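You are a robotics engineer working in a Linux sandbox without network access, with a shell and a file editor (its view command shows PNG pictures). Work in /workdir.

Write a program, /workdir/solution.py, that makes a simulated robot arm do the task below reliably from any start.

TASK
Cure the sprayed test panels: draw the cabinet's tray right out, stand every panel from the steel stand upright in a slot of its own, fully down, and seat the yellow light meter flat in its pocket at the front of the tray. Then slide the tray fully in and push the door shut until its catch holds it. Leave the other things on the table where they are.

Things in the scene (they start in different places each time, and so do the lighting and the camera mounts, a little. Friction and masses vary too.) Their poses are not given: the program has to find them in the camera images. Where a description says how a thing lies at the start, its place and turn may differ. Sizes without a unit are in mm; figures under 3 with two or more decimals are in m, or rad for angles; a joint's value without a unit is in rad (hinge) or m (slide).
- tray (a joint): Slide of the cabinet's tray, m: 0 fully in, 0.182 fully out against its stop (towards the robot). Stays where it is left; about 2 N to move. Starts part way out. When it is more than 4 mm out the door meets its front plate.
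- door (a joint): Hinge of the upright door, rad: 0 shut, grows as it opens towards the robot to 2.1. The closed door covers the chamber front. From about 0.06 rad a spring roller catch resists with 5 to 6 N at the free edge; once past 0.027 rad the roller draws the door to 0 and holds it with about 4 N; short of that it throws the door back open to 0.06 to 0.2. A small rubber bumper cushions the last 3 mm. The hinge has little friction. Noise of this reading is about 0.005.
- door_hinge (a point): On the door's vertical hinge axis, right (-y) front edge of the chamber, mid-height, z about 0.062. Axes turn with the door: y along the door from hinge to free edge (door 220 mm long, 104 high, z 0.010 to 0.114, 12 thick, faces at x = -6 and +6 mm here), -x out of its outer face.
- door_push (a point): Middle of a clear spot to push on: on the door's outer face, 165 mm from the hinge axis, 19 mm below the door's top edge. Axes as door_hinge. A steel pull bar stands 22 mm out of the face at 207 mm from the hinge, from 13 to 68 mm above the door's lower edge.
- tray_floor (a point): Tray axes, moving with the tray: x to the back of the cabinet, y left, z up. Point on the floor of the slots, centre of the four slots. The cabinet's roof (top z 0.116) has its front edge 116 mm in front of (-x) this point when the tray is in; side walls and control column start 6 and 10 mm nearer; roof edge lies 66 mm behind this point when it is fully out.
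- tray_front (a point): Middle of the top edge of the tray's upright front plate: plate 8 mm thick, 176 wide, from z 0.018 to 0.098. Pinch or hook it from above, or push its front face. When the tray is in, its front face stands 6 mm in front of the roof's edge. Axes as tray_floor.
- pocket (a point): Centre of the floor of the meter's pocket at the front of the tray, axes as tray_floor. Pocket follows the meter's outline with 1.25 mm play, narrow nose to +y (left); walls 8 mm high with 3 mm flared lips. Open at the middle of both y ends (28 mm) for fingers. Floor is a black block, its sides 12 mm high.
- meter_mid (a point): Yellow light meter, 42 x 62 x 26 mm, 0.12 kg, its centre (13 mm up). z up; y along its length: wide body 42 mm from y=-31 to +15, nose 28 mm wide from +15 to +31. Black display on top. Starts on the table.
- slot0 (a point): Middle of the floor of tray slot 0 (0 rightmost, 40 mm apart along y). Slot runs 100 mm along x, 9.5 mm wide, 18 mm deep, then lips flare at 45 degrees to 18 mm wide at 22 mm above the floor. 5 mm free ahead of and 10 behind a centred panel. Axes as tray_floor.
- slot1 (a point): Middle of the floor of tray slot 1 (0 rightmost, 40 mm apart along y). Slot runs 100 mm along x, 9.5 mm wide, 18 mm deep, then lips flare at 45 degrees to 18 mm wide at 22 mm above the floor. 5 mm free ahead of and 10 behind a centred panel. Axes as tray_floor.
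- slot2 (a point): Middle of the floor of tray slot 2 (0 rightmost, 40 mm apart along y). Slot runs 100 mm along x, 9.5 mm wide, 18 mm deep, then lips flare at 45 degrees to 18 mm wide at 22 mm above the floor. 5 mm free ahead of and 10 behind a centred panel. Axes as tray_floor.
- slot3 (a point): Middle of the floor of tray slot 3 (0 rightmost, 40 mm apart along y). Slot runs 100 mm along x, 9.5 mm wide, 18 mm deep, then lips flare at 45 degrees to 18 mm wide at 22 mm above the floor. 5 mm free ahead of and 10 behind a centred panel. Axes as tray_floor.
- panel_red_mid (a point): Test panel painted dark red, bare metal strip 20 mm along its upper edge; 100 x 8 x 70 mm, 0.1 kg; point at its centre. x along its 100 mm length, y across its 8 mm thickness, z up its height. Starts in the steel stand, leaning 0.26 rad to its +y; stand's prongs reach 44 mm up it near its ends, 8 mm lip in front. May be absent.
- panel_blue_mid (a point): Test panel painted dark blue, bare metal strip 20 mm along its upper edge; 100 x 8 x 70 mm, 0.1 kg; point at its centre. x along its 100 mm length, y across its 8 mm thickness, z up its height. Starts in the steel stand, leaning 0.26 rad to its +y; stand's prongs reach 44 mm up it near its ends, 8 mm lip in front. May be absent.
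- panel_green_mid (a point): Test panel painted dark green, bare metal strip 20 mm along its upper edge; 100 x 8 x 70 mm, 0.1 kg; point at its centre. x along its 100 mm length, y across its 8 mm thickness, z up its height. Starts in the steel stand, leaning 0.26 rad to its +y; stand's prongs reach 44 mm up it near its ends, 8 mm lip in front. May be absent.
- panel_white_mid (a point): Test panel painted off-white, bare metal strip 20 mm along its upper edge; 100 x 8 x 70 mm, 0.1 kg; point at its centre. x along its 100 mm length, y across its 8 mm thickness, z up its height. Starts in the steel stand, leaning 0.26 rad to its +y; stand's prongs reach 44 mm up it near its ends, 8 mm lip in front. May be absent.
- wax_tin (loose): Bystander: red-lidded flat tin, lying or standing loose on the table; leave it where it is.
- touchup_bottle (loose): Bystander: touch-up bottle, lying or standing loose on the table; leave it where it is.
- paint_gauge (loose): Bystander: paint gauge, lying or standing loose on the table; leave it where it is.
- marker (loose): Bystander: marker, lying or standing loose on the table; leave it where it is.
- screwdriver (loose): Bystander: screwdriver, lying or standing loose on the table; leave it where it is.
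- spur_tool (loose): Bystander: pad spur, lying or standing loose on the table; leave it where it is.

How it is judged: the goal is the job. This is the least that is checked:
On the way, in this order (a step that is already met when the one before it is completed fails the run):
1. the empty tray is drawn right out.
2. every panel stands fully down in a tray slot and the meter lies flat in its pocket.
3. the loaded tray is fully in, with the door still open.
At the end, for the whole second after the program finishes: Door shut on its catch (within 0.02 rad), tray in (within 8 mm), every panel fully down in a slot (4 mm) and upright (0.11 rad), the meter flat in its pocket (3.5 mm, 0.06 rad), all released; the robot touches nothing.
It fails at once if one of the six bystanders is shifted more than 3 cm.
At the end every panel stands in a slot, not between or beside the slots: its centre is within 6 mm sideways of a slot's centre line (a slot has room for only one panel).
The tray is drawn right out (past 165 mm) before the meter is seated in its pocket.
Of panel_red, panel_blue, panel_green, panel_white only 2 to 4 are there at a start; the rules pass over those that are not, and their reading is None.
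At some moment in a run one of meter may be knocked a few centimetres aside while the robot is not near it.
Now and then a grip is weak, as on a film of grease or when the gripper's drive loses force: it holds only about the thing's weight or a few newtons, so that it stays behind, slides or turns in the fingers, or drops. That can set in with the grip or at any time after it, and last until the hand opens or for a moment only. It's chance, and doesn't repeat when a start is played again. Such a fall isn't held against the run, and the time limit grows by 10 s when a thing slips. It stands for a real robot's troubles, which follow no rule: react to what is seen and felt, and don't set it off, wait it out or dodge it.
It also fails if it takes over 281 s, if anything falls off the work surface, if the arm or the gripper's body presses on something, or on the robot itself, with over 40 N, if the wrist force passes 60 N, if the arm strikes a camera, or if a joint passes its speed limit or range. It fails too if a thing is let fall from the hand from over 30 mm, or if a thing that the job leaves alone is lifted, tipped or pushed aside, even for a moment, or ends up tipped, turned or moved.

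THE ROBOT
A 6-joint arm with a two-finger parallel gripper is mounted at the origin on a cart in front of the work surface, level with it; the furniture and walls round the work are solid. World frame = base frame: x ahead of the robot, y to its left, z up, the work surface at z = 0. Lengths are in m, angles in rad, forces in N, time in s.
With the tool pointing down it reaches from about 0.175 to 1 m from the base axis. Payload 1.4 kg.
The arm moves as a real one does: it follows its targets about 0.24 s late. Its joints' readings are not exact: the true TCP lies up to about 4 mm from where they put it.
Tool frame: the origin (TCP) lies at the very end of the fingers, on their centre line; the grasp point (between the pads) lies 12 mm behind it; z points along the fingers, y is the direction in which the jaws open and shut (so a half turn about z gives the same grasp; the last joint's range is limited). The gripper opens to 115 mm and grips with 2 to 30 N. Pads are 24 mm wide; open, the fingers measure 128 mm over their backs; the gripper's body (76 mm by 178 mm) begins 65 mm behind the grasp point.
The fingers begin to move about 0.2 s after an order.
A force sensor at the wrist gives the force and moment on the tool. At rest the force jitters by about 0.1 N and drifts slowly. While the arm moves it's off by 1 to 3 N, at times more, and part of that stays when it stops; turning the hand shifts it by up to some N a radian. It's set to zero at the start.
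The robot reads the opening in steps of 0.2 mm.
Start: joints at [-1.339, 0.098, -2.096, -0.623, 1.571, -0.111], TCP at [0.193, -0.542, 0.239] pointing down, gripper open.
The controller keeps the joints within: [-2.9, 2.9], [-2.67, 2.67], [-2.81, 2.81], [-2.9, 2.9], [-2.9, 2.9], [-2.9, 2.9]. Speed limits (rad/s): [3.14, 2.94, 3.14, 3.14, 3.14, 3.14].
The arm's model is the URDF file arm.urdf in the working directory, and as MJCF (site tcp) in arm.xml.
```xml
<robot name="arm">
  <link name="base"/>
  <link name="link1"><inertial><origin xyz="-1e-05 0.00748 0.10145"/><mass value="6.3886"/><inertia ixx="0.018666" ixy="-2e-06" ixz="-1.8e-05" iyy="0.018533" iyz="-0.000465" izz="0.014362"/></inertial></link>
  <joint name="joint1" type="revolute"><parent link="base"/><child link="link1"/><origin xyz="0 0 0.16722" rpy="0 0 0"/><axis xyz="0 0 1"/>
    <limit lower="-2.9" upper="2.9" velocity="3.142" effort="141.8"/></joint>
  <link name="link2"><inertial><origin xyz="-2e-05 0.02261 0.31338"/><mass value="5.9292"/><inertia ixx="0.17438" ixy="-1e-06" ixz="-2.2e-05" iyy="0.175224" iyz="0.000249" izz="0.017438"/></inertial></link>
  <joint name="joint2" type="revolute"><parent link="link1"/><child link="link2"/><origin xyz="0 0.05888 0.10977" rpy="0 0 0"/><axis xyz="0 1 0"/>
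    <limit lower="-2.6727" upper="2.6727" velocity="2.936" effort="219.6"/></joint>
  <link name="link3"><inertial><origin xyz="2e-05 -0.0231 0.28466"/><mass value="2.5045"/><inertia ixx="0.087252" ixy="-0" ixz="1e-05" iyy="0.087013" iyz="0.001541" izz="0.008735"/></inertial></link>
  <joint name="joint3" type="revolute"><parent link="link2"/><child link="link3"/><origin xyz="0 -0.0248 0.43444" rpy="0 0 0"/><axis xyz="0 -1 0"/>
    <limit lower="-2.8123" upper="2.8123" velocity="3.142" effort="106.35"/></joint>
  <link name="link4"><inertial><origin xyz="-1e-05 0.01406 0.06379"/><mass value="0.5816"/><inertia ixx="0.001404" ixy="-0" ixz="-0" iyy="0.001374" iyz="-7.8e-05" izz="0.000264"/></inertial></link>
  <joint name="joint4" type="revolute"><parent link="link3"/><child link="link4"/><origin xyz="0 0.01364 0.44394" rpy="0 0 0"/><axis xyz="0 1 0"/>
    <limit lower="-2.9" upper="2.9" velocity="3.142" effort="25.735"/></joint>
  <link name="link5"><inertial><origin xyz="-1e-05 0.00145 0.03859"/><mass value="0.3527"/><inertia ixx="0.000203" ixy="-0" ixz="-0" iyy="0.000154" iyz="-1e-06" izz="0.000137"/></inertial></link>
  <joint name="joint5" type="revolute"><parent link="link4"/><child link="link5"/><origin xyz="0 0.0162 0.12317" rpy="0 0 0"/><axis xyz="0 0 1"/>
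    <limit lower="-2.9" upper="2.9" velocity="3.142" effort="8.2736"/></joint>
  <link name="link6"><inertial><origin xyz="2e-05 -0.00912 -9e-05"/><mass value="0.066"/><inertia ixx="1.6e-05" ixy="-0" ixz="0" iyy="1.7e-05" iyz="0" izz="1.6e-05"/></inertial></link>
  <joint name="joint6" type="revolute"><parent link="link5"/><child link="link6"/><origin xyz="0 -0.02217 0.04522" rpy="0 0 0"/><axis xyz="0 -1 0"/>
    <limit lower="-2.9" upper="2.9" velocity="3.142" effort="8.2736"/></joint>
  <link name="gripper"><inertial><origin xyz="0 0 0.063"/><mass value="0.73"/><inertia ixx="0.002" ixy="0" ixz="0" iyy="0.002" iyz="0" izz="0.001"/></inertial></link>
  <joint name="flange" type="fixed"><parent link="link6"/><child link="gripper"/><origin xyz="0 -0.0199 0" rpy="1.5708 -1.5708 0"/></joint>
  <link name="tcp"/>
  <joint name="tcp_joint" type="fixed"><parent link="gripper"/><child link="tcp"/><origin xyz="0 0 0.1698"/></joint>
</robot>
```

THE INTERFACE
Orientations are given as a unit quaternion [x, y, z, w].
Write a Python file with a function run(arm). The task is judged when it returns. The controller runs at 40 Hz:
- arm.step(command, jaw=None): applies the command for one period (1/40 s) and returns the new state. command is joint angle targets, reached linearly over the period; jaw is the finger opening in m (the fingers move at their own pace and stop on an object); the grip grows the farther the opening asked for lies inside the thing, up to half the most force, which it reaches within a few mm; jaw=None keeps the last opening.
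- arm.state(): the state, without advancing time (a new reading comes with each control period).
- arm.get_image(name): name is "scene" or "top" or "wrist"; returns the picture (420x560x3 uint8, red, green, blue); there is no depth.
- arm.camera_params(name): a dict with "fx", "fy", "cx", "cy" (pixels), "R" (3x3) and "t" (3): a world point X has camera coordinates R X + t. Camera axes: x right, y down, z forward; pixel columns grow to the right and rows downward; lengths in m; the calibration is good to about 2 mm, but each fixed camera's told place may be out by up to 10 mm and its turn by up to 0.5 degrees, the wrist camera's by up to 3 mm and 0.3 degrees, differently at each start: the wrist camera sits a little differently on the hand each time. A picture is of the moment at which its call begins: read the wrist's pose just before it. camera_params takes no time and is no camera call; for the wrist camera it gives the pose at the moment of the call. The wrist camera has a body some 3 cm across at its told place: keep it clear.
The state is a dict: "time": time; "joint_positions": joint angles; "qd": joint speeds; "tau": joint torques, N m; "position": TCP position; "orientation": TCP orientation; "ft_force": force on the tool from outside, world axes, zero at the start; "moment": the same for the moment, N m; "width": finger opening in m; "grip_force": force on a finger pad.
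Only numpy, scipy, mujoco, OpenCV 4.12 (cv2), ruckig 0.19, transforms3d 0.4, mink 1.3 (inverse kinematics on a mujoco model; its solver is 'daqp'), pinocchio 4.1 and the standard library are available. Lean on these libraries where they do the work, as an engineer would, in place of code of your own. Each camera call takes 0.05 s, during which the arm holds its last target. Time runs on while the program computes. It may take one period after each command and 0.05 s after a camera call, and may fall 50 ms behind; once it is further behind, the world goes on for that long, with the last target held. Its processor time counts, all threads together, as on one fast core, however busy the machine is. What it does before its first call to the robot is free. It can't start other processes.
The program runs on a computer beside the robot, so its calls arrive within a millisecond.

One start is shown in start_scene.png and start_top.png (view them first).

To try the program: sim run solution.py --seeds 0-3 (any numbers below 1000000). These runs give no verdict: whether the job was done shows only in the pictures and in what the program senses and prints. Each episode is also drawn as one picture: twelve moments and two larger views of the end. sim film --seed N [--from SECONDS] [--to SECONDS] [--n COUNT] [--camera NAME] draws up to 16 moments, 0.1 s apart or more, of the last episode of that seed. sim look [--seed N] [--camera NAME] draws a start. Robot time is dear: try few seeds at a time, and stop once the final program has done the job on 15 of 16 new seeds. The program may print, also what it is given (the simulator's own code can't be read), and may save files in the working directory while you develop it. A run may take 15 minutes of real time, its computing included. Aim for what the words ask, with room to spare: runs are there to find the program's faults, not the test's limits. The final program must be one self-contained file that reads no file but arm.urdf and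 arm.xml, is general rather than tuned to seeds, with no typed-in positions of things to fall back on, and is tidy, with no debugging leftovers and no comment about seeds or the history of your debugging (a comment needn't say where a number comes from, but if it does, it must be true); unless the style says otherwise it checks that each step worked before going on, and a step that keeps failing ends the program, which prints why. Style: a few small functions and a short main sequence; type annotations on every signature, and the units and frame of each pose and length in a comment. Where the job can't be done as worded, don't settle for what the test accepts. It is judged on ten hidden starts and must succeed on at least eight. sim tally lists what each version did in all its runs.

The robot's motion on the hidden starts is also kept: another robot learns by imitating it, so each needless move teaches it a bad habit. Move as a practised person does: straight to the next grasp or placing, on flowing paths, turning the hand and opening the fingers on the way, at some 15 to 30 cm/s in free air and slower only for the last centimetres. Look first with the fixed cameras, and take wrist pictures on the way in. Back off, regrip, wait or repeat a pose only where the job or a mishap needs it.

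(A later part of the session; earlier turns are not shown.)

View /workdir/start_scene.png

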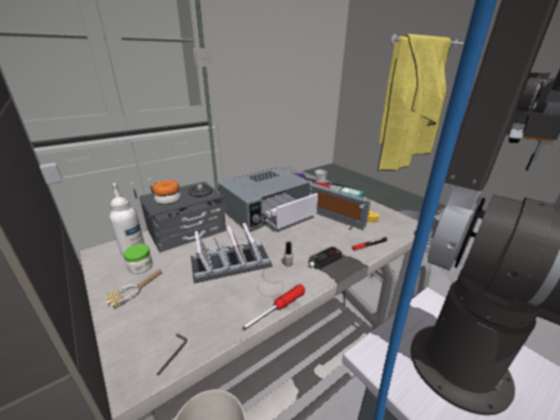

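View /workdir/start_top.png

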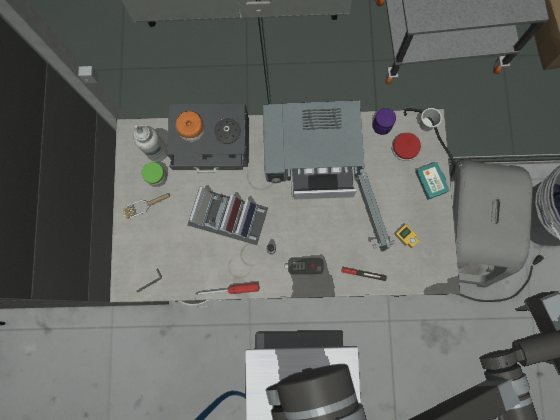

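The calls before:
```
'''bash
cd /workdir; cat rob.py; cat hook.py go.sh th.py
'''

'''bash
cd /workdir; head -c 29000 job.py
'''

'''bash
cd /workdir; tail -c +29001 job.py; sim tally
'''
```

```text


# ---------------------------------------------------------------- the robot
# The hand frame is the tool frame turned over: origin at the TCP, z up the fingers, x towards the camera.

PERIOD = 0.025                        # s
FAST, NEAR, CREEP = 0.27, 0.12, 0.01  # m/s: in free air, among things, feeling for a stop
TURN_RATE = 1.4                       # rad/s
BUMP = 22.0                           # N; a resistance that no ordinary move meets
FIRM = 11.0                           # N on a pad; a sound grip gives 15
TURN_OVER = np.diag([1.0, -1.0, -1.0, 1.0])
BULK = [box((-38, 38), (-89, 89), (77, 140)), box((50, 88), (-26, 12), (130, 170))]  # body, camera; hand frame


class Failure(Exception):
    """A step did not work."""


class Lost(Failure):
    """A thing is neither in the fingers nor where it was thought to be."""


def need(score: float, least: float, what: str) -> None:
    """Fail unless a model matches a picture well enough."""
    if score < least:
        raise Failure(f"cannot make out {what} (match {score:.2f})")


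def fingers(opening: float) -> list[Box]:
    """The fingers at an opening (m), hand frame."""
    return [box((-13, 13), (side * opening * 500, side * (opening * 500 + 7.5)), (0, 77)) for side in (-1, 1)]


def pads(opening: float) -> list[Box]:
    """The black pads at an opening (m), hand frame."""
    return [box((-11, 11), (side * opening * 500, side * (opening * 500 + 2.9)), (0, 46.3), -1) for side in (-1, 1)]


def wrist_angle(hand: Array) -> float:
    """About where the last joint stands (rad) for a world pose of the hand."""
    first_joint = np.arctan2(hand[1, 3], hand[0, 3]) - np.arcsin(0.064 / np.hypot(*hand[:2, 3]))
    return float((first_joint - yaw_of(hand) + np.pi) % (2 * np.pi) - np.pi)


def coordinates(hand: Array) -> Array:
    """The arguments of frame() for a world pose of the hand, with the yaw wound as the last joint winds it."""
    yaw, roll, pitch = Rotation.from_matrix(hand[:3, :3]).as_euler("ZXY")
    wound = np.arctan2(hand[1, 3], hand[0, 3]) - wrist_angle(hand)
    return np.array([*hand[:3, 3], yaw + 2 * np.pi * round((wound - yaw) / (2 * np.pi)), roll, pitch])


class Robot:
    """Moves the hand along smooth strokes that overlap, and takes pictures."""

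    def __init__(self, arm: Any) -> None:
        self.model = mujoco.MjModel.from_xml_path("arm.xml")
        self.data = mujoco.MjData(self.model)
        self.arm, self.state = arm, arm.state()
        self.data.qpos[:] = self.state["joint_positions"]
        self.plan = coordinates(self.hand)[None]  # the present target, then one for each period to come
        self.jaw = self.state["width"]            # opening asked for, m
        self.held = 0.0                           # width of the thing in the fingers, m
        self.mount = np.eye(4)                    # corrects the wrist camera's told pose, hand frame
        self.top_shift = np.eye(4)                # corrects the top camera's told pose, world

    @property
    def hand(self) -> Array:
        """Where the hand is, world."""
        pose = frame(*self.state["position"])
        pose[:3, :3] = Rotation.from_quat(self.state["orientation"]).as_matrix()
        return pose @ TURN_OVER

    @property
    def goal(self) -> Array:
        """Where the planned strokes will take the hand, world."""
        return frame(*self.plan[-1])

    def solve(self, hand: Array) -> Array:
        """Joint angles (rad) for a world pose of the hand, by Newton steps from the last ones."""
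        tool, jacobian = hand @ TURN_OVER, np.zeros((6, 6))
        for _ in range(2):
            mujoco.mj_kinematics(self.model, self.data)
            mujoco.mj_comPos(self.model, self.data)
            mujoco.mj_jacSite(self.model, self.data, jacobian[:3], jacobian[3:], 0)
            turn = Rotation.from_matrix(tool[:3, :3] @ self.data.site_xmat[0].reshape(3, 3).T).as_rotvec()
            self.data.qpos += np.linalg.solve(jacobian, np.r_[tool[:3, 3] - self.data.site_xpos[0], turn])
        return self.data.qpos.clip(*(self.model.jnt_range * 0.99).T)

    def tick(self) -> None:
        """Run the plan for one period."""
        self.plan = self.plan[1:] if len(self.plan) > 1 else self.plan
        self.state = self.arm.step(self.solve(frame(*self.plan[0])), self.jaw)
        if self.state["width"] < self.held - 0.004:
            self.held = 0.0
            steps = np.diff(self.plan[:12], axis=0)
            self.plan = np.cumsum(np.r_[self.plan[:1], steps * np.linspace(1, 0, 11)[:len(steps), None]], axis=0)
            raise Lost("it slipped out of the fingers")

    def stroke(self, path: Sequence[Array], speed: float) -> Array:
        """Lay a stroke through world poses, at `speed` (m/s), over the plan; returns the way left (m) by period."""
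        knots = np.array([self.plan[-1], *map(coordinates, path)])
        legs = np.diff(knots, axis=0)
        lengths = np.maximum(np.linalg.norm(legs[:, :3], axis=1), np.abs(legs[:, 3:]).max(1) * speed / TURN_RATE)
        marks = np.r_[0, np.cumsum(lengths + 1e-9)]
        pace = np.convolve(np.ones(int(marks[-1] / speed / PERIOD) + 1), np.hanning(int(8 + 45 * speed)))
        way = np.cumsum(pace) / pace.sum() * marks[-1]
        shifts = np.array([np.interp(way, marks, axis) for axis in (knots - knots[0]).T]).T
        periods = np.arange(max(len(shifts), len(self.plan)))
        self.plan = self.plan.take(periods, 0, mode="clip") + shifts.take(periods, 0, mode="clip")
        return marks[-1] - way[1:]

    def resistance(self) -> float:
        """Force (N) against the hand on the way to its present target."""
        way = self.plan[0, :3] - self.state["position"]
        return float(-self.state["ft_force"] @ way / max(np.linalg.norm(way), 0.001))

    def move_until(self, stop: Callable[[], bool], *path: Array, speed: float = FAST, lead: float = 0.0) -> bool:
        """Move through world poses, but halt and return True as soon as `stop` holds.

        Returns `lead` (m) before the end, so that the next stroke blends in; if that is negative, once the
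        arm, which lags, has caught up.
        """
        for left in np.r_[self.stroke(path, speed), np.zeros(10)]:
            self.tick()
            if stop():
                self.plan = np.linspace(self.plan[0], coordinates(self.hand), 3)
                return True
            if left <= lead:
                break
        return False

    def move(self, *path: Array, speed: float = FAST, lead: float = 0.0) -> None:
        """Move through world poses where nothing should be in the way; `speed` in m/s, `lead` in m."""
        if self.move_until(lambda: self.resistance() > BUMP, *path, speed=speed, lead=lead):
            raise Failure("the hand met something on its way")

    def feel(self, target: Array, force: float, speed: float = CREEP, lead: float = -1.0) -> bool:
        """Move to a world pose (`speed` in m/s, `lead` in m); True if a resistance of `force` (N) stops it."""
        return self.move_until(lambda: self.resistance() > force, target, speed=speed, lead=lead)

    def arrive(self, within: float) -> None:
        """Run on until the hand is `within` (m) of its goal."""
        for _ in range(len(self.plan) + 30):
            if np.linalg.norm(self.state["position"] - self.plan[-1, :3]) < within:
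                return
            self.tick()

    def grip(self, width: float) -> bool:
        """Close the fingers on a thing `width` (m) across; False if they hold it only weakly."""
        self.jaw = 0.0
        for _ in range(30):
            self.tick()
            on_it = abs(self.state["width"] - width) < 0.003
            if on_it and self.state["grip_force"] > FIRM:
                self.held = self.state["width"]
                return True
        if not on_it:
            raise Lost("it is not between the fingers")
        return False

    def release(self, opening: float, periods: int = 5) -> None:
        """Set the fingers going to `opening` (m); by default they let go just as a next stroke gets under way."""
        self.held, self.jaw = 0.0, opening
        for _ in range(periods):
            self.tick()

    def look(self, camera: str = "wrist") -> View:
        """Take a picture."""
        self.state, told = self.arm.state(), self.arm.camera_params(camera)
        hand, pose = self.hand, np.eye(4)
        pose[:3, :3], pose[:3, 3] = told["R"], told["t"]
        lens = np.array([[told["fx"], 0, told["cx"]], [0, told["fy"], told["cy"]], [0, 0, 1]])
        fix = hand @ self.mount @ inv(hand) if camera == "wrist" else self.top_shift
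        screens = placed(fingers(self.state["width"]) + [box((-15, 15), (-89, 89), (75, 100))], hand)
        return View(self.arm.get_image(camera), lens, fix @ inv(pose), screens)

    def calibrate(self) -> None:
        """Find how the wrist camera really sits, from where it sees the pads."""
        view = self.look()
        view.screens = []
        seen, score = fit([view], pads(self.state["width"]), self.hand, [0.003] * 3 + [0.002] * 3,
                          0.002, (12, 8, 5, 3, 2, 2))
        need(score, 0.4, "the pads")
        self.mount = inv(seen) @ self.hand


import pickle, time, sys
_run=run; REC=dict(pics=[],log=[],fits=[])
class _Arm:
    def __init__(s,a): s.a=a;s.t0=None;s.n=0;s.rng=np.random.default_rng(int(abs(a.camera_params('top')['t'][0])*1e7)+DROP);s.done=set();s.at=None
    def spoil(s,jaw):
        st=s.a.state();f=sys._getframe(2);th=None
        while f:
            if f.f_code.co_name=='load': th=f.f_locals['thing'];key=f.f_locals['place'].tobytes()
            f=f.f_back
        if not DROP or th is None: return jaw
        if jaw==0 and st['grip_force']>10 and key not in s.done and (DROP%2 or th.kind is METER_KIND):
            s.done.add(key);s.at=st['time']+s.rng.uniform(.5,2.3);s.w=st['width']
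        if s.at and s.at<st['time']<s.at+.25 and jaw==0:
            if st['time']<s.at+.026: print('INJECT',round(st['time'],1),st['position'].round(3))
            return s.w+.003
        return jaw
    def state(s): return s.a.state()
    def camera_params(s,n): return s.a.camera_params(n)
    def step(s,q,jaw=None):
        st=s.a.step(q,s.spoil(jaw));f=sys._getframe(1);names=[]
        while f and f.f_code.co_name!='run': names.append(f.f_code.co_name);f=f.f_back
        REC['log'].append((names,np.array(q),jaw,st));return st
    def get_image(s,n):
        st=s.a.state();p=s.a.camera_params(n);im=s.a.get_image(n);REC['pics'].append((n,p,im,st));return im
def _wrap(f):
    def g(view,boxes,*a,**k):
        r=f(view,boxes,*a,**k);view=view[-1] if isinstance(view,list) else view;REC['fits'].append((len(REC['pics'])-1,f.__name__,sys._getframe(1).f_code.co_name,view.lens,view.pose,[tuple(b) for b in view.screens],[tuple(b) for b in boxes],a[0],r));return r
    return g
fit=_wrap(fit);search=_wrap(search)
_hunt=hunt
def hunt(views,scene,thing,likely):
    REC.setdefault('hunts',[]).append(([(v.rgb,v.lens,v.pose,[tuple(b) for b in v.screens]) for v in views],dict(scene.__dict__,waiting=list(scene.waiting),loaded=list(scene.loaded)),thing.kind is METER_KIND,likely))
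    pickle.dump(REC['hunts'][-1],open('d/h_%d.pkl'%int(time.time()*10%1e7),'wb'))
    return _hunt(views,scene,thing,likely)
def run(arm):
    try: _run(_Arm(arm))
    finally:
        k=int(arm.camera_params('top')['t'][0]*1e7)%100000;print('KEY',k)
        pickle.dump((REC['pics'],REC['log'],REC['fits']),open(f'd/k_{k}.pkl','wb'))
cat vis.py mod.py rob.py job.py > solution.py; (cat solution.py; echo "DROP=${2:-0}"; cat hook.py) > devsol.py
sim run devsol.py --seeds $1 > o.txt; cat o.txt | grep -v KEY
python - <<'P'
import re,os
for s,k in re.findall(r'seed (\d+): (?!drawn).*?KEY (\d+)',open('o.txt').read(),re.S): os.rename(f'd/k_{k}.pkl',f'd/r{s}.pkl')
P
from solution import *
from dev import draw,tile,pickle
import glob,time,sys
I=[]
for n,f in enumerate(sorted(glob.glob('d/h_*.pkl'))):
    if len(sys.argv)>1 and n<int(sys.argv[1]): continue
    V,sc,ism,likely=pickle.load(open(f,'rb'));V=[View(a,b,c,[Box(*x) for x in d]) for a,b,c,d in V];sc=Scene(**sc)
    th=Thing(METER_KIND if ism else PANEL_KIND,likely[0]);t=time.time();print(n,end=' ')
    try:
        th.pose=hunt(V,sc,th,likely);print('   ',th.pose[:3,3].round(4),sc.cabinet[2,3].round(4),end='');g,spot=choose_grip(th,sc);print('   grip',g.width,coordinates(th.pose@g.pose).round(3),None if spot is None else spot[:3,2].round(1),round(time.time()-t,1))
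    except Failure as e:print('   ',e)
    im=draw(V[1],[(th.kind.boxes,th.pose)],.9);cv2.putText(im,str(n),(5,20),0,.6,(0,255,255),2);I.append(im)
tile(I,4)
```

```text


# ---------------------------------------------------------------- the loose things, and how to hold them

class Grip(NamedTuple):
    pose: Array     # of the hand, in the thing's frame
    width: float    # of the thing between the pads, m
    opening: float  # of the fingers on the way in, m


class Kind(NamedTuple):
    boxes: list[Box]
    tint: Tint | None     # what sets it off from its surroundings, if not lightness
    carry: float          # TCP height (m) at which it clears the cabinet and the door
    clutter: float        # height (m) that bystanders may have where it comes to lie
    final: list[Grip]     # grips with which it can be put in its place
    others: list[Grip]    # grips with which it can be moved to the roof
    rests: list[Array]    # ways to put it down there, best first, relative to the spot
    lies: list[Array]     # ways it may lie after a fall, relative to the table under it


QUARTER = np.pi / 2
ALL_ROUND = np.arange(24) * np.pi / 12


def panel_grips() -> Iterable[Grip]:
    """Grips on a fallen panel: on its strip, on its ends at any slant, and across its height."""
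    for flip in (0, np.pi):
        for x in (-0.03, 0, 0.03):
            yield Grip(frame(x, 0, 0.016, flip), 0.008, 0.02)
        for z in (0.01, 0.025):
            yield Grip(frame(0, 0, z, QUARTER + flip), 0.1, 0.114)
        for side, slant, z in itertools.product((1, -1), np.arange(1, 7) * np.pi / 8, (0, 0.022)):
            corner = frame(0, -0.0025 * side, z, roll=-side * slant)  # of the pads: just short of the far face
            edge = -0.0125 * side * np.sign(round(np.cos(slant), 3))
            yield Grip(corner @ frame(y=edge, yaw=QUARTER + flip), 0.1, 0.114)
        for side, x in itertools.product((1, -1), (0, -0.02, 0.02)):
            yield Grip(frame(x, -0.0025 * side, roll=-side * QUARTER) @ frame(yaw=flip), 0.07, 0.084)


PANEL_KIND = Kind(
    PANEL + PANEL_FACES, None, 0.178, 0.065,
    final=[Grip(frame(z=0.016, yaw=yaw), 0.008, 0.024) for yaw in (0, np.pi)],  # on the bare strip
    others=list(panel_grips()),
    rests=[frame(z=0.035), frame(z=0.004, roll=QUARTER), frame(z=0.004, roll=-QUARTER)],
    lies=([frame(z=z, roll=QUARTER) for z in (0.004, 0.028, 0.05, 0.075, 0.1, 0.12)]
          + [frame(z=z, roll=QUARTER + roll) for z in (0.025, 0.055) for roll in (-0.9, -0.45, 0.45, 0.9)]
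          + [frame(z=z, pitch=pitch) @ frame(roll=QUARTER) for z in (0.03, 0.06) for pitch in (-0.45, 0.45)]))

METER_KIND = Kind(
    METER, yellowness, 0.15, 0.03,
    final=[Grip(frame(z=0.011), 0.062, 0.08)],
    others=[Grip(frame(0, y, 0.013, yaw, 0, pitch) @ frame(z=-0.002), width, width + 0.018) for pitch in ALL_ROUND
            for y, yaw, width in ((0, 0, 0.062), (0, np.pi, 0.062), (-0.005, QUARTER, 0.042), (-0.005, -QUARTER, 0.042))],
    rests=[frame(), frame(-0.013, 0, 0.021, pitch=QUARTER), frame(0.013, 0, 0.021, pitch=-QUARTER)],
    lies=[frame(z=z) @ lie for z in (0, 0.03, 0.116) for lie in (
        frame(), frame(z=0.021, pitch=QUARTER), frame(z=0.021, pitch=-QUARTER), frame(z=0.026, pitch=np.pi),
        frame(z=0.031, roll=QUARTER))])


@dataclass
class Thing:
    kind: Kind
    pose: Array               # world
    bay: Array | None = None  # its pose in the stand's frame, as long as it leans there untouched


@dataclass
class Scene:
    cabinet: Array  # world
    stand: Array    # world
    drawn: float    # how far the tray is out, m
    swing: float    # how far the door is open, rad
    waiting: list[Array] = field(default_factory=list)  # panels not yet begun, right to left, stand frame
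    loaded: list[Array] = field(default_factory=list)   # panels in their slots, tray frame

    @property
    def tray(self) -> Array:
        """World pose of the tray."""
        return self.cabinet @ frame(TRAVEL - self.drawn)

    @property
    def door(self) -> Array:
        """World pose of the door."""
        return self.cabinet @ HINGE @ frame(yaw=self.swing)

    def other_panels(self) -> list[Array]:
        """World poses of the panels that are not being handled."""
        return [self.stand @ bay for bay in self.waiting] + [self.tray @ slot for slot in self.loaded]

    def solids(self) -> list[Box]:
        """All that is known to be in the hand's way, world."""
        return (placed(HOUSING, self.cabinet) + placed(DOOR + PULL_BAR, self.door) + placed(TRAY + TRAY_BED, self.tray)
                + placed(STAND + PRONGS, self.stand) + panels(self.other_panels()))


def panels(poses: Iterable[Array]) -> list[Box]:
    """The boxes of panels at these poses, in the poses' parent frame."""
    return [b for pose in poses for b in placed(PANEL, pose)]


def fits(hand: Array, opening: float, solids: list[Box], clutter: float) -> bool:
    """Whether the hand can take up a world pose, fingers at `opening` (m), among bystanders `clutter` (m) high."""
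    if tilt(hand) > 0.83 or abs(wrist_angle(hand)) > 2.8 - 0.5 * tilt(hand):
        return False
    bulk, tips = skin(placed(BULK, hand)), skin(placed(fingers(opening), hand))
    return bulk[:, 2].min() > clutter and gap(bulk, solids) > 0.007 and gap(tips, solids) > 0.0003


def choose_grip(thing: Thing, scene: Scene) -> tuple[Grip, Array | None]:
    """A grip that can take the thing to its place, or else one with a world pose on the roof to put it down in."""
    kind, solids = thing.kind, scene.solids()

    def usable(grips: list[Grip]) -> Iterable[Grip]:
        ranked = sorted(grips, key=lambda g: tilt(thing.pose @ g.pose) + 0.03 * abs(yaw_of(thing.pose @ g.pose)))
        return (g for g in ranked if fits(thing.pose @ g.pose, g.opening, solids, kind.clutter))

    for grip in usable(kind.final):
        return grip, None
    for rest, grip, yaw in itertools.product(kind.rests, usable(kind.others), (0, -QUARTER, QUARTER)):
        spot = scene.cabinet @ SHELF @ frame(yaw=yaw) @ rest
        if fits(spot @ grip.pose, grip.opening, solids, 0):
            return grip, spot
    raise Failure("there is no room to grasp it")


# ---------------------------------------------------------------- seeing the scene
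# Slack for fit(): world x, y, z in m, then turns about them in rad.

FROM_TOP = (0.01, 0.01, 0, 0, 0, 0.05)
FROM_WRIST = (0.004, 0.004, 0.002, 0, 0, 0.02)
RESTING = (0.004, 0.004, 0.0015, 0.02, 0.02, 0.1)
ANYHOW = (0.008, 0.008, 0.015, 0.25, 0.25, 0.15)


def see_door(view: View, scene: Scene, model: list[Box], spread: float, reach: float) -> None:
    """Update the door's angle, looking `spread` (rad) either side of the last one and `reach` (m) about the hinge."""
    view = view.tinted(blueness).behind(placed(ROOF, scene.cabinet))
    door, score = search(view, model, scene.door, (reach, reach), np.arange(-spread, spread, 0.01), 0.002, 0.012)
    print('see_door', round(score, 2), round(yaw_of(inv(scene.cabinet) @ door), 3))
    need(score, 0.1, "the door")
    scene.swing = yaw_of(inv(scene.cabinet) @ door)


def survey(robot: Robot) -> Scene:
    """Find cabinet, stand, tray and door anywhere in front of the robot, with the top camera."""
    view = robot.look("top")
    cabinet, score = search(view, ROOF + VENTS, frame(0.5), (0.2, 0.4), np.arange(-0.3, 0.31, 0.04), 0.004, 0.012)
    need(score, 0.3, "the cabinet")
    cabinet = fit([view], ROOF, cabinet, FROM_TOP, 0.008, (3, 2, 1.5))[0]
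    stand, score = search(view, BASE, frame(0.55), (0.25, 0.5), np.arange(-0.72, 0.73, 0.08), 0.005, 0.012)
    need(score, 0.4, "the stand")
    stand = fit([view], BASE, stand, FROM_TOP, 0.006, (3, 2, 1.5))[0]
    tray, score = search(view.behind(placed(ROOF, cabinet)), PLATE + BLOCK, cabinet @ frame(TRAVEL / 2),
                         (TRAVEL / 2, 0), [0], 0.002)
    need(score, 0.25, "the tray")
    scene = Scene(cabinet, stand, TRAVEL - (inv(cabinet) @ tray)[0, 3], 1.75)
    see_door(view, scene, DOOR, 0.4, 0.002)
    return scene


def see_tray(view: View, scene: Scene, reach: float) -> None:
    """Update cabinet and tray from a wrist picture, looking `reach` (m) around."""
    under = view.behind(placed(ROOF, scene.cabinet) + panels(scene.other_panels()))
    tray = search(under, TRAY, scene.tray, (reach, reach), (-reach, 0, reach), 0.0012, 0.008)[0]
    tray, score = fit([under], TRAY, tray, FROM_WRIST)
    need(score, 0.3, "the tray")
    expected = tray @ frame(scene.drawn - TRAVEL)
    cabinet, score = search(view, ROOF[:1], expected, (0.012, 0), [0], 0.0006)
    if score < 0.35:  # the roof's edge is out of sight: the cabinet stays as far back as it was
        cabinet = expected @ frame((inv(expected) @ scene.cabinet)[0, 3])
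    scene.cabinet, scene.drawn = cabinet, TRAVEL - (inv(cabinet) @ tray)[0, 3]


def see_stand(view: View, scene: Scene, bays: list[Array], reach: float) -> None:
    """Update the stand, with panels in `bays` (its frame), from a wrist picture, looking `reach` (m) around."""
    model = STAND + panels(bays)
    stand = search(view, model, scene.stand, (reach, reach), (-1.5 * reach, 0, 1.5 * reach), 0.0012, 0.012)[0]
    stand, score = fit([view], model, stand, FROM_WRIST, 0.006)
    need(score, 0.2, "the stand")
    scene.stand = stand


def see_panels(view: View, scene: Scene) -> None:
    """List the panels in the stand: the choice of bays that best explains which edges show and which don't."""
    poses = [search(view, PANEL, scene.stand @ bay, (0.006, 0), [0], 0.001, 0.005)[0] for bay in BAYS]
    points, evidence, owner = [], [], []
    for index, (model, pose) in enumerate([(PANEL, pose) for pose in poses] + [(STAND + PRONGS, scene.stand)]):
        edges = outline(view, model, pose, 0.004)
        points.append(apply(pose, edges.points))
        evidence.append(misfit(view, edges, pose, 1.5)[1] - 0.5)
        owner.append(np.full(len(edges.tone), index))
    points, evidence, owner = map(np.concatenate, (points, evidence, owner))
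    hides = np.array([~view.shows(points, placed(PANEL, pose)) for pose in poses])
    choices = [list(bays) for count in (2, 3, 4) for bays in itertools.combinations(range(4), count)]
    best = max(choices, key=lambda bays: evidence[np.isin(owner, bays + [4]) & ~hides[bays].any(0)].sum()
               - 9 * len(bays))  # a panel also picks up some edges by chance
    print('bays', sorted([(round(float(evidence[np.isin(owner, bays + [4]) & ~hides[bays].any(0)].sum()) - 9 * len(bays), 1), bays) for bays in choices])[::-1][:3])
    scene.waiting = [inv(scene.stand) @ poses[bay] for bay in best]


def see_meter(view: View, table: float) -> Array:
    """World pose of the meter anywhere in a picture, lying on the table at height `table` (m)."""
    view = view.tinted(yellowness)
    mask = np.uint8((view.shade > 0.3) & (abs(view.rgb[..., 0] / (view.rgb[..., 1] + 1.0) - 1.1) < 0.3))
    mask = cv2.morphologyEx(mask, cv2.MORPH_CLOSE, np.ones((3, 3)))
    found = [(np.eye(4), 0.0)]
    for contour in cv2.findContours(mask, cv2.RETR_EXTERNAL, cv2.CHAIN_APPROX_SIMPLE)[0]:
        centre, sides, angle = cv2.minAreaRect(np.float32(view.on_plane(contour[:, 0], table + 0.02)[:, :2]))
        if 0.025 < min(sides) and max(sides) < 0.09:
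            found += [search(view, METER, frame(*centre, table, np.radians(angle) + turn * QUARTER), (0.012, 0.012),
                             (-0.3, -0.15, 0, 0.15, 0.3), 0.0015) for turn in range(4)]
    meter, score = max(found, key=lambda candidate: candidate[1])
    need(score, 0.25, "the meter")
    return fit([view], METER, meter, (0.004, 0.004, 0, 0, 0, 0.15), 0.003, (4, 3, 2, 2))[0]


def see_thing(view: View, scene: Scene, thing: Thing) -> None:
    """Update a thing's pose from a wrist picture on the way to it."""
    if thing.bay is not None:
        see_stand(view, scene, [thing.bay, *scene.waiting], 0.004)
        thing.pose = scene.stand @ thing.bay
        return
    view = view.tinted(thing.kind.tint)
    pose = search(view, thing.kind.boxes, thing.pose, (0.012, 0.012), (-0.12, -0.06, 0, 0.06, 0.12), 0.001)[0]
    pose, score = fit([view], thing.kind.boxes, pose, RESTING, 0.003)
    print('see_thing', round(score, 2), (pose - thing.pose)[:3, 3].round(4))
    if score < 0.35:
        raise Lost("it is not where it was seen")
    thing.pose = pose


def see_grip(view: View, hand: Array, grip: Grip) -> Grip:
    """The grip on the meter as it really is, from a wrist picture taken with the hand at this world pose."""
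    local = View(view.rgb, view.lens, inv(hand) @ view.pose, fingers(grip.width)).tinted(yellowness)
    meter, score = fit([local], METER, inv(grip.pose), (0.004, 0, 0.002, 0, 0.05, 0), 0.002, (14, 8, 4, 2, 2))
    print('see_grip', round(score, 2), meter[:3, 3].round(4), round(tilt(meter), 3))
    if tilt(meter) < 0.06:  # as good as level: only its place between the pads counts
        meter, score = fit([local], METER, inv(grip.pose), (0.004, 0, 0.002, 0, 0, 0), 0.002, (14, 8, 4, 2, 2))
    return grip._replace(pose=inv(meter)) if score > 0.35 else grip


def in_place(view: View, scene: Scene, thing: Thing, place: Array) -> bool:
    """Update the pose of a thing just let go at `place` (tray frame); whether it sits there properly."""
    view = view.tinted(thing.kind.tint).behind(panels(scene.other_panels()))
    if thing.kind is METER_KIND:
        view = view.behind(placed(POCKET_WALLS, scene.tray))
        thing.pose, score = fit([view], METER, scene.tray @ place, (0.004, 0.004, 0.003, 0.1, 0.1, 0.1), 0.002,
                                (12, 8, 4, 2, 2))
        limits = (0.004, 0.004, 0.0045)
    else:
        thing.pose, score = search(view.behind(placed(RACK, scene.tray)), PANEL + PANEL_TOP, scene.tray @ place,
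                                   (0.02, 0.002), [0], 0.0007, 0.003)
        limits = (0.008, 0.004, 0.004)
    error = inv(scene.tray @ place) @ thing.pose
    print('in_place', round(score, 2), error[:3, 3].round(4), round(tilt(error), 3))
    if score < 0.2:
        raise Lost("it is not where it was put")
    return bool((abs(error[:3, 3]) < limits).all() and tilt(error) < 0.1)


def settled(pose: Array, kind: Kind, scene: Scene, view: View) -> Array:
    """A world pose moved a little along the line of sight, so that the thing lies on something and not in it."""
    sight = (view.pose - pose)[:3, 3] / (view.pose - pose)[2, 3]
    solids = scene.solids() + placed([box((-900, 900), (-900, 900), (-50, 0))], scene.cabinet)
    moved = [frame(*sight * rise) @ pose for rise in np.arange(-0.006, 0.01, 0.0005)]
    free = [gap(skin(placed(kind.boxes, candidate)), solids) > 0 for candidate in moved]
    return next((moved[i] for i in range(1, len(moved)) if free[i] and not free[i - 1]), pose)


def evidence_for(views: list[View], scene: Scene, kind: Kind, pose: Array) -> float:
    """How well the pictures bear out a thing at a world pose: the number of outline points beyond chance."""
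    cores = [b._replace(half=b.half - 0.005) for b in scene.solids() if b.half.min() > 0.005]
    if gap(skin(placed(kind.boxes, frame(z=0.005) @ pose)), cores) == 0:
        return 0.0
    points = sum(len(outline(view, kind.boxes, pose, 0.004).tone) for view in views)
    middle = views[0].pixels(apply(pose, np.mgrid[-0.04:0.04:9j, :1, -0.03:0.01:5j].reshape(3, -1).T))
    painted = (sample(views[0].tinted(vividness).shade, middle[None]) > 0.4).mean() if kind is PANEL_KIND else 0
    return (fit(views, kind.boxes, pose, RESTING, 0.004, (2,))[1] - 0.35) * points * (1 + painted)


def hunt(views: list[View], scene: Scene, thing: Thing, likely: list[Array]) -> Array:
    """World pose of a thing that has gone astray, anywhere in the wrist pictures; `likely` poses are tried first."""
    kind, hiding = thing.kind, panels(scene.other_panels()) + placed(HOUSING, scene.cabinet)
    views = [view.tinted(kind.tint).behind(hiding) for view in views]
    for guess in likely:
        pose, score = fit([view.behind(placed(RACK, scene.tray)) for view in views], kind.boxes, guess, RESTING, 0.003, (8, 4, 2, 2))
        print('likely', round(score, 2), end=' ')
        if score > 0.55:
            return pose
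    if kind is PANEL_KIND:
        views = [without(view, [b for b in scene.solids() if b.half[2] > 0.002]) for view in views]
    middle, starts = views[0].on_plane(np.array([[280.0, 190.0]]), 0.03)[0], list(likely)
    for view in views[:1] if kind is METER_KIND else (views[0], views[0].tinted(vividness)):
        bare = copy.copy(view)
        bare.screens = []
        found = [search(bare, kind.boxes, frame(*middle[:2], scene.cabinet[2, 3], heading) @ lie, (0.13, 0.18),
                        np.linspace(-0.33, 0.33, 6), 0.003, 0.008) for lie in kind.lies for heading in ALL_ROUND[::3]]
        found.sort(key=lambda candidate: -candidate[1])
        starts += [fit([view], kind.boxes, pose, ANYHOW, 0.005, (8, 5, 3))[0] for pose, _ in found[:30]]
    poses = [fit(views, kind.boxes, pose, ANYHOW, 0.005, (14, 8, 5, 3))[0] for pose in starts]
    poses = [fit(views, kind.boxes, pose, ANYHOW, 0.004, (3, 2, 2))[0] for pose in poses]
    evidence = [evidence_for(views, scene, kind, pose) for pose in poses]
    pose = poses[np.argmax(evidence)]
    print('hunt', round(max(evidence)), pose[:3, 3].round(3), pose[:3, 2].round(2), sorted([round(e) for e, p in zip(evidence, poses) if np.linalg.norm((p - pose)[:3, 3]) > .015])[-3:])
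    need(max(evidence), 15, "where it has got to")
    return settled(pose, kind, scene, views[0])


# ---------------------------------------------------------------- the job

CLEAR = 0.15  # m, TCP height at which the empty hand passes over everything


def retry(robot: Robot, what: str, step: Callable[[], None], tries: int = 3) -> None:
    """Run a step until it works; after a failure the hand first backs out upwards."""
    for attempt in range(1, tries + 1):
        try:
            return step()
        except Failure as why:
            print(f"{what}, try {attempt}: {why}")
            if not robot.held:
                robot.release(max(robot.jaw, robot.state["width"] + 0.01))
            robot.move(at_height(robot.goal, max(CLEAR, robot.goal[2, 3])), lead=0.01)
    raise Failure(f"{what} keeps failing")


def draw_tray(robot: Robot, scene: Scene) -> None:
    """Take the front plate loosely between the fingers and draw the tray out against its stop."""
    pinch = frame(PLATE_X, 0, PLATE_TOP - 0.014, -QUARTER)  # the hand, tray frame
    robot.jaw = 0.03
    robot.move(at_height(scene.tray @ pinch, CLEAR + 0.01), lead=0.002)
    guess = scene.cabinet
    see_tray(robot.look(), scene, 0.025)
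    shift = frame(*(scene.cabinet - guess)[:2, 3])  # the top camera's error, world
    robot.top_shift, scene.stand = shift @ robot.top_shift, shift @ scene.stand
    robot.move(scene.tray @ frame(z=0.03) @ pinch, lead=0.015)
    robot.move(scene.tray @ pinch, speed=NEAR)
    robot.release(0.0105)
    robot.move(scene.cabinet @ frame(0.001) @ pinch, speed=0.17, lead=0.001)
    stopped = robot.feel(scene.cabinet @ frame(-0.008) @ pinch, 6)
    scene.drawn = min(TRAVEL, TRAVEL + PLATE_X - (inv(scene.cabinet) @ robot.hand)[0, 3])
    if not stopped or scene.drawn < TRAVEL - 0.006:
        raise Failure("the tray did not come out to its stop")
    robot.release(0.024)
    robot.move(at_height(robot.goal, PANEL_KIND.carry), lead=0.06)


def count_panels(robot: Robot, scene: Scene) -> None:
    """Look over the stand on the way to its first panel."""
    robot.move(scene.stand @ frame(0, -0.04, PANEL_KIND.carry), lead=0.002)
    robot.arrive(0.018)
    view = robot.look()
    see_stand(view, scene, [], 0.02)
    see_panels(view, scene)


def along_fingers(hand: Array, z: float) -> Array:
    """The hand's world pose, drawn back along its fingers to height z (m)."""
    return hand @ frame(z=(z - hand[2, 3]) / hand[2, 2])


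def pick(robot: Robot, scene: Scene, thing: Thing, grip: Grip) -> None:
    """Go to a thing, look at it on the way in, grip it and lift it; a weak grip is taken again on the spot."""
    grasp = thing.pose @ grip.pose
    robot.jaw = grip.opening
    robot.move(along_fingers(grasp, max(CLEAR, grasp[2, 3] + 0.06)), lead=0.025)
    robot.move(grasp @ frame(z=0.05), speed=0.2, lead=0.005)
    see_thing(robot.look(), scene, thing)
    grasp = thing.pose @ grip.pose
    robot.move(grasp @ frame(z=0.008), speed=NEAR, lead=0.004)
    robot.move(grasp, speed=0.04)
    robot.arrive(0.005)
    up = along_fingers(grasp, max(thing.kind.carry, grasp[2, 3] + 0.05))
    for _ in range(3):
        if robot.grip(grip.width):
            thing.bay = None
            if not robot.move_until(lambda: robot.state["grip_force"] < FIRM, up, speed=0.22,
                                    lead=0.4 * (thing.kind.carry - 0.09)):
                return
            robot.held = 0.0
            robot.feel(grasp, 6, 0.04)
        print("Weak grip: gripping again")
        robot.release(grip.width + 0.008, 12)
        robot.move(grasp, speed=0.04)
    raise Failure("the grip stays weak")


def lower(robot: Robot, seat: Array, depth: float) -> None:
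    """Bring the hand straight down to a world pose, gently for the last `depth` (m), or until the thing lands."""
    robot.move(frame(z=depth) @ seat, speed=NEAR, lead=0.004)
    if not robot.feel(frame(z=0.002) @ seat, 7, 0.055, 0.001):
        robot.feel(frame(z=-0.0005) @ seat, 4)


def let_go(robot: Robot, grip: Grip, z: float) -> None:
    """Open the fingers and draw them back to height z (m)."""
    robot.release(min(grip.opening, grip.width + 0.014))
    robot.move(along_fingers(robot.goal, z), lead=min(0.04, z - 0.11))


def put_on_roof(robot: Robot, thing: Thing, grip: Grip, spot: Array) -> None:
    """Put the thing in the hand down in a world pose on the roof."""
    seat = spot @ grip.pose
    robot.move(at_height(seat, max(thing.kind.carry, seat[2, 3] + 0.025)), lead=0.005)
    lower(robot, seat, 0.008)
    thing.pose = spot
    let_go(robot, grip, seat[2, 3] + 0.06)


def put_in_tray(robot: Robot, scene: Scene, thing: Thing, grip: Grip, place: Array) -> None:
    """Put the thing in the hand in its place (tray frame), looking at the tray on the way down."""
    is_meter = thing.kind is METER_KIND
    if not is_meter:
        grip = PANEL_KIND.final[0]  # a panel may stand either way round
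    robot.move(at_height(scene.tray @ place, thing.kind.carry), lead=0.01 if is_meter else 0.03)
    robot.move(at_height(scene.tray @ place, 0.125), speed=0.2, lead=0.004)
    view = robot.look()
    grip = see_grip(view, robot.hand, grip) if is_meter else grip
    see_tray(view.behind(placed(thing.kind.boxes, robot.hand @ inv(grip.pose))), scene, 0.006)
    seat = scene.tray @ place @ grip.pose
    lower(robot, seat, 0.018 if is_meter else 0.028)
    print('put', round(robot.hand[2, 3] - seat[2, 3], 4))
    let_go(robot, grip, 0.13 if is_meter else CLEAR)


def find_again(robot: Robot, scene: Scene, thing: Thing, place: Array) -> None:
    """Rise over the spot where a thing was lost and find it; it was on its way to `place` (tray frame)."""
    spot = robot.hand[:2, 3]
    robot.jaw = 0.114
    robot.move(at_height(robot.goal, 0.21), lead=0.05)
    views = []
    for side in (-0.04, 0.04):  # m, world y: two viewpoints give the depth
        robot.move(frame(spot[0] + 0.02, spot[1] + side, 0.23))
        robot.arrive(0.002)
        views.append(robot.look())
    thing.pose, thing.bay = hunt(views, scene, thing, [thing.pose, scene.tray @ place]), None


def load(robot: Robot, scene: Scene, thing: Thing, place: Array) -> None:
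    """Get a thing to its place (tray frame), by way of the roof if it has to be gripped anew or turned up."""
    for _ in range(5):
        try:
            grip, spot = choose_grip(thing, scene)
            pick(robot, scene, thing, grip)
            if spot is not None:
                put_on_roof(robot, thing, grip, spot)
                continue
            put_in_tray(robot, scene, thing, grip, place)
            if in_place(robot.look(), scene, thing, place):
                return
        except Lost as why:
            print(f"Looking for it again: {why}")
            find_again(robot, scene, thing, place)
            error = inv(scene.tray @ place) @ thing.pose
            if (abs(error[:3, 3]) < (0.006, 0.003, 0.004)).all() and tilt(error) < 0.08:
                return
    raise Failure("it does not stay in its place")


def load_panels(robot: Robot, scene: Scene) -> None:
    """Move the panels, rightmost first, to the slots nearest the stand, so that none passes over another."""
    for slot in SLOTS[-len(scene.waiting):]:
        bay = scene.waiting.pop(0)
        panel = Thing(PANEL_KIND, scene.stand @ bay, bay)
        retry(robot, "Loading a panel", lambda: load(robot, scene, panel, slot), 2)
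        scene.loaded.append(slot)


def load_meter(robot: Robot, scene: Scene) -> None:
    """Seat the meter; it is looked for only now, as it may have been knocked aside."""
    meter = Thing(METER_KIND, see_meter(robot.look("top"), scene.cabinet[2, 3]))
    retry(robot, "Seating the meter", lambda: load(robot, scene, meter, POCKET), 2)


def push_tray(robot: Robot, scene: Scene) -> None:
    """Push the tray home by its front plate, with the fingers shut."""
    push = frame(PLATE_X - 0.004 - 0.0125, 0, PLATE_TOP - 0.02)  # the hand against the plate, tray frame
    home = scene.cabinet @ frame(TRAVEL) @ push
    robot.jaw = 0.002
    robot.move(at_height(scene.tray @ frame(-0.012) @ push, 0.13), lead=0.008)
    robot.move(scene.tray @ frame(-0.012) @ push, speed=0.2, lead=0.012)
    robot.move(scene.tray @ frame(0.002) @ push, speed=0.05, lead=0.002)
    stopped = robot.feel(home @ frame(-0.002), 15, 0.17, 0.001) or robot.feel(home @ frame(0.006), 7)
    scene.drawn = -(inv(home) @ robot.hand)[0, 3]
    print('push', round(scene.drawn, 4))
    robot.move(robot.goal @ frame(-0.02), speed=NEAR, lead=0.014)
    if not stopped or scene.drawn > 0.0035:
        raise Failure("the tray did not go fully in")


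def on_door(scene: Scene, swing: float) -> Array:
    """World pose of the shut hand against the door's outer face when that stands at `swing` (rad)."""
    finger = 0.0125 * abs(np.cos(swing)) + 0.008 * abs(np.sin(swing))
    return scene.cabinet @ HINGE @ frame(yaw=swing) @ frame(-0.006 - finger, 0.165, 0.095, -swing)


def shut_door(robot: Robot, scene: Scene) -> None:
    """Reach over the door, swing it to, press it past its catch, let go and see that it stays."""
    behind, start = on_door(scene, scene.swing + 0.13), max(scene.swing - 0.04, 0.085)
    robot.move(at_height(robot.goal, 0.14), lead=0.04)
    robot.move(at_height(behind, 0.14), lead=0.008)
    robot.move(behind, speed=0.2, lead=0.01)
    robot.move(on_door(scene, start), speed=0.08, lead=0.006)
    robot.move(*(on_door(scene, swing) for swing in np.linspace(start, 0.075, 25)), speed=0.2, lead=0.002)
    robot.feel(on_door(scene, 0.004), 30, 0.012)
    robot.move(on_door(scene, 0) @ frame(-0.045, -0.02, 0.055), speed=0.2)
    robot.arrive(0.004)
    scene.swing = 0.11
    see_door(robot.look(), scene, DOOR_TOP, 0.14, 0)
    if scene.swing > 0.025:
        raise Failure("the catch does not hold the door")


def run(arm: Any) -> None:
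    robot = Robot(arm)
    try:
        robot.calibrate()
        scene = survey(robot)
        retry(robot, "Drawing the tray", lambda: draw_tray(robot, scene))
        retry(robot, "Counting the panels", lambda: count_panels(robot, scene))
        load_panels(robot, scene)
        load_meter(robot, scene)
        retry(robot, "Pushing the tray in", lambda: push_tray(robot, scene))
        retry(robot, "Shutting the door", lambda: shut_door(robot, scene))
        print(f"Done: {len(scene.loaded)} panels and the meter are in, the door is shut")
    except Failure as why:
        print(f"Stopped: {why}")
```

```text
version 1, e0.py: 1 runs, on seeds 0; peak wrist force 0 N, highest fall 0 mm, largest shift of a thing to be left alone 0 mm
version 2, e1.py: 1 runs, on seeds 0; peak wrist force 38 N, highest fall 0 mm, largest shift of a thing to be left alone 0 mm
version 3, e0.py: 24 runs, on seeds 0-23; peak wrist force 0 N, highest fall 0 mm, largest shift of a thing to be left alone 0 mm
version 4, devsol.py: 1 runs, on seeds 0; peak wrist force 14 N, highest fall 0 mm, largest shift of a thing to be left alone 0 mm
version 5, devsol.py: 2 runs, on seeds 0-1; peak wrist force 37 N, highest fall 0 mm, largest shift of a thing to be left alone 0 mm
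version 6, devsol.py: 4 runs, on seeds 1-4; peak wrist force 25 N, highest fall 1 mm, largest shift of a thing to be left alone 0 mm
version 7, devsol.py: 8 runs, on seeds 5-12; peak wrist force 35 N, highest fall 2 mm, largest shift of a thing to be left alone 0 mm
version 8, devsol.py: 4 runs, on seeds 2,7,11,13; peak wrist force 27 N, highest fall 2 mm, largest shift of a thing to be left alone 0 mm
version 9, devsol.py: 4 runs, on seeds 14-17; peak wrist force 17 N, highest fall 88 mm, largest shift of a thing to be left alone 2 mm
version 10, devsol.py: 6 runs, on seeds 14-19; peak wrist force 29 N, highest fall 88 mm, largest shift of a thing to be left alone 8 mm
The program as it stands hasn't run.
```

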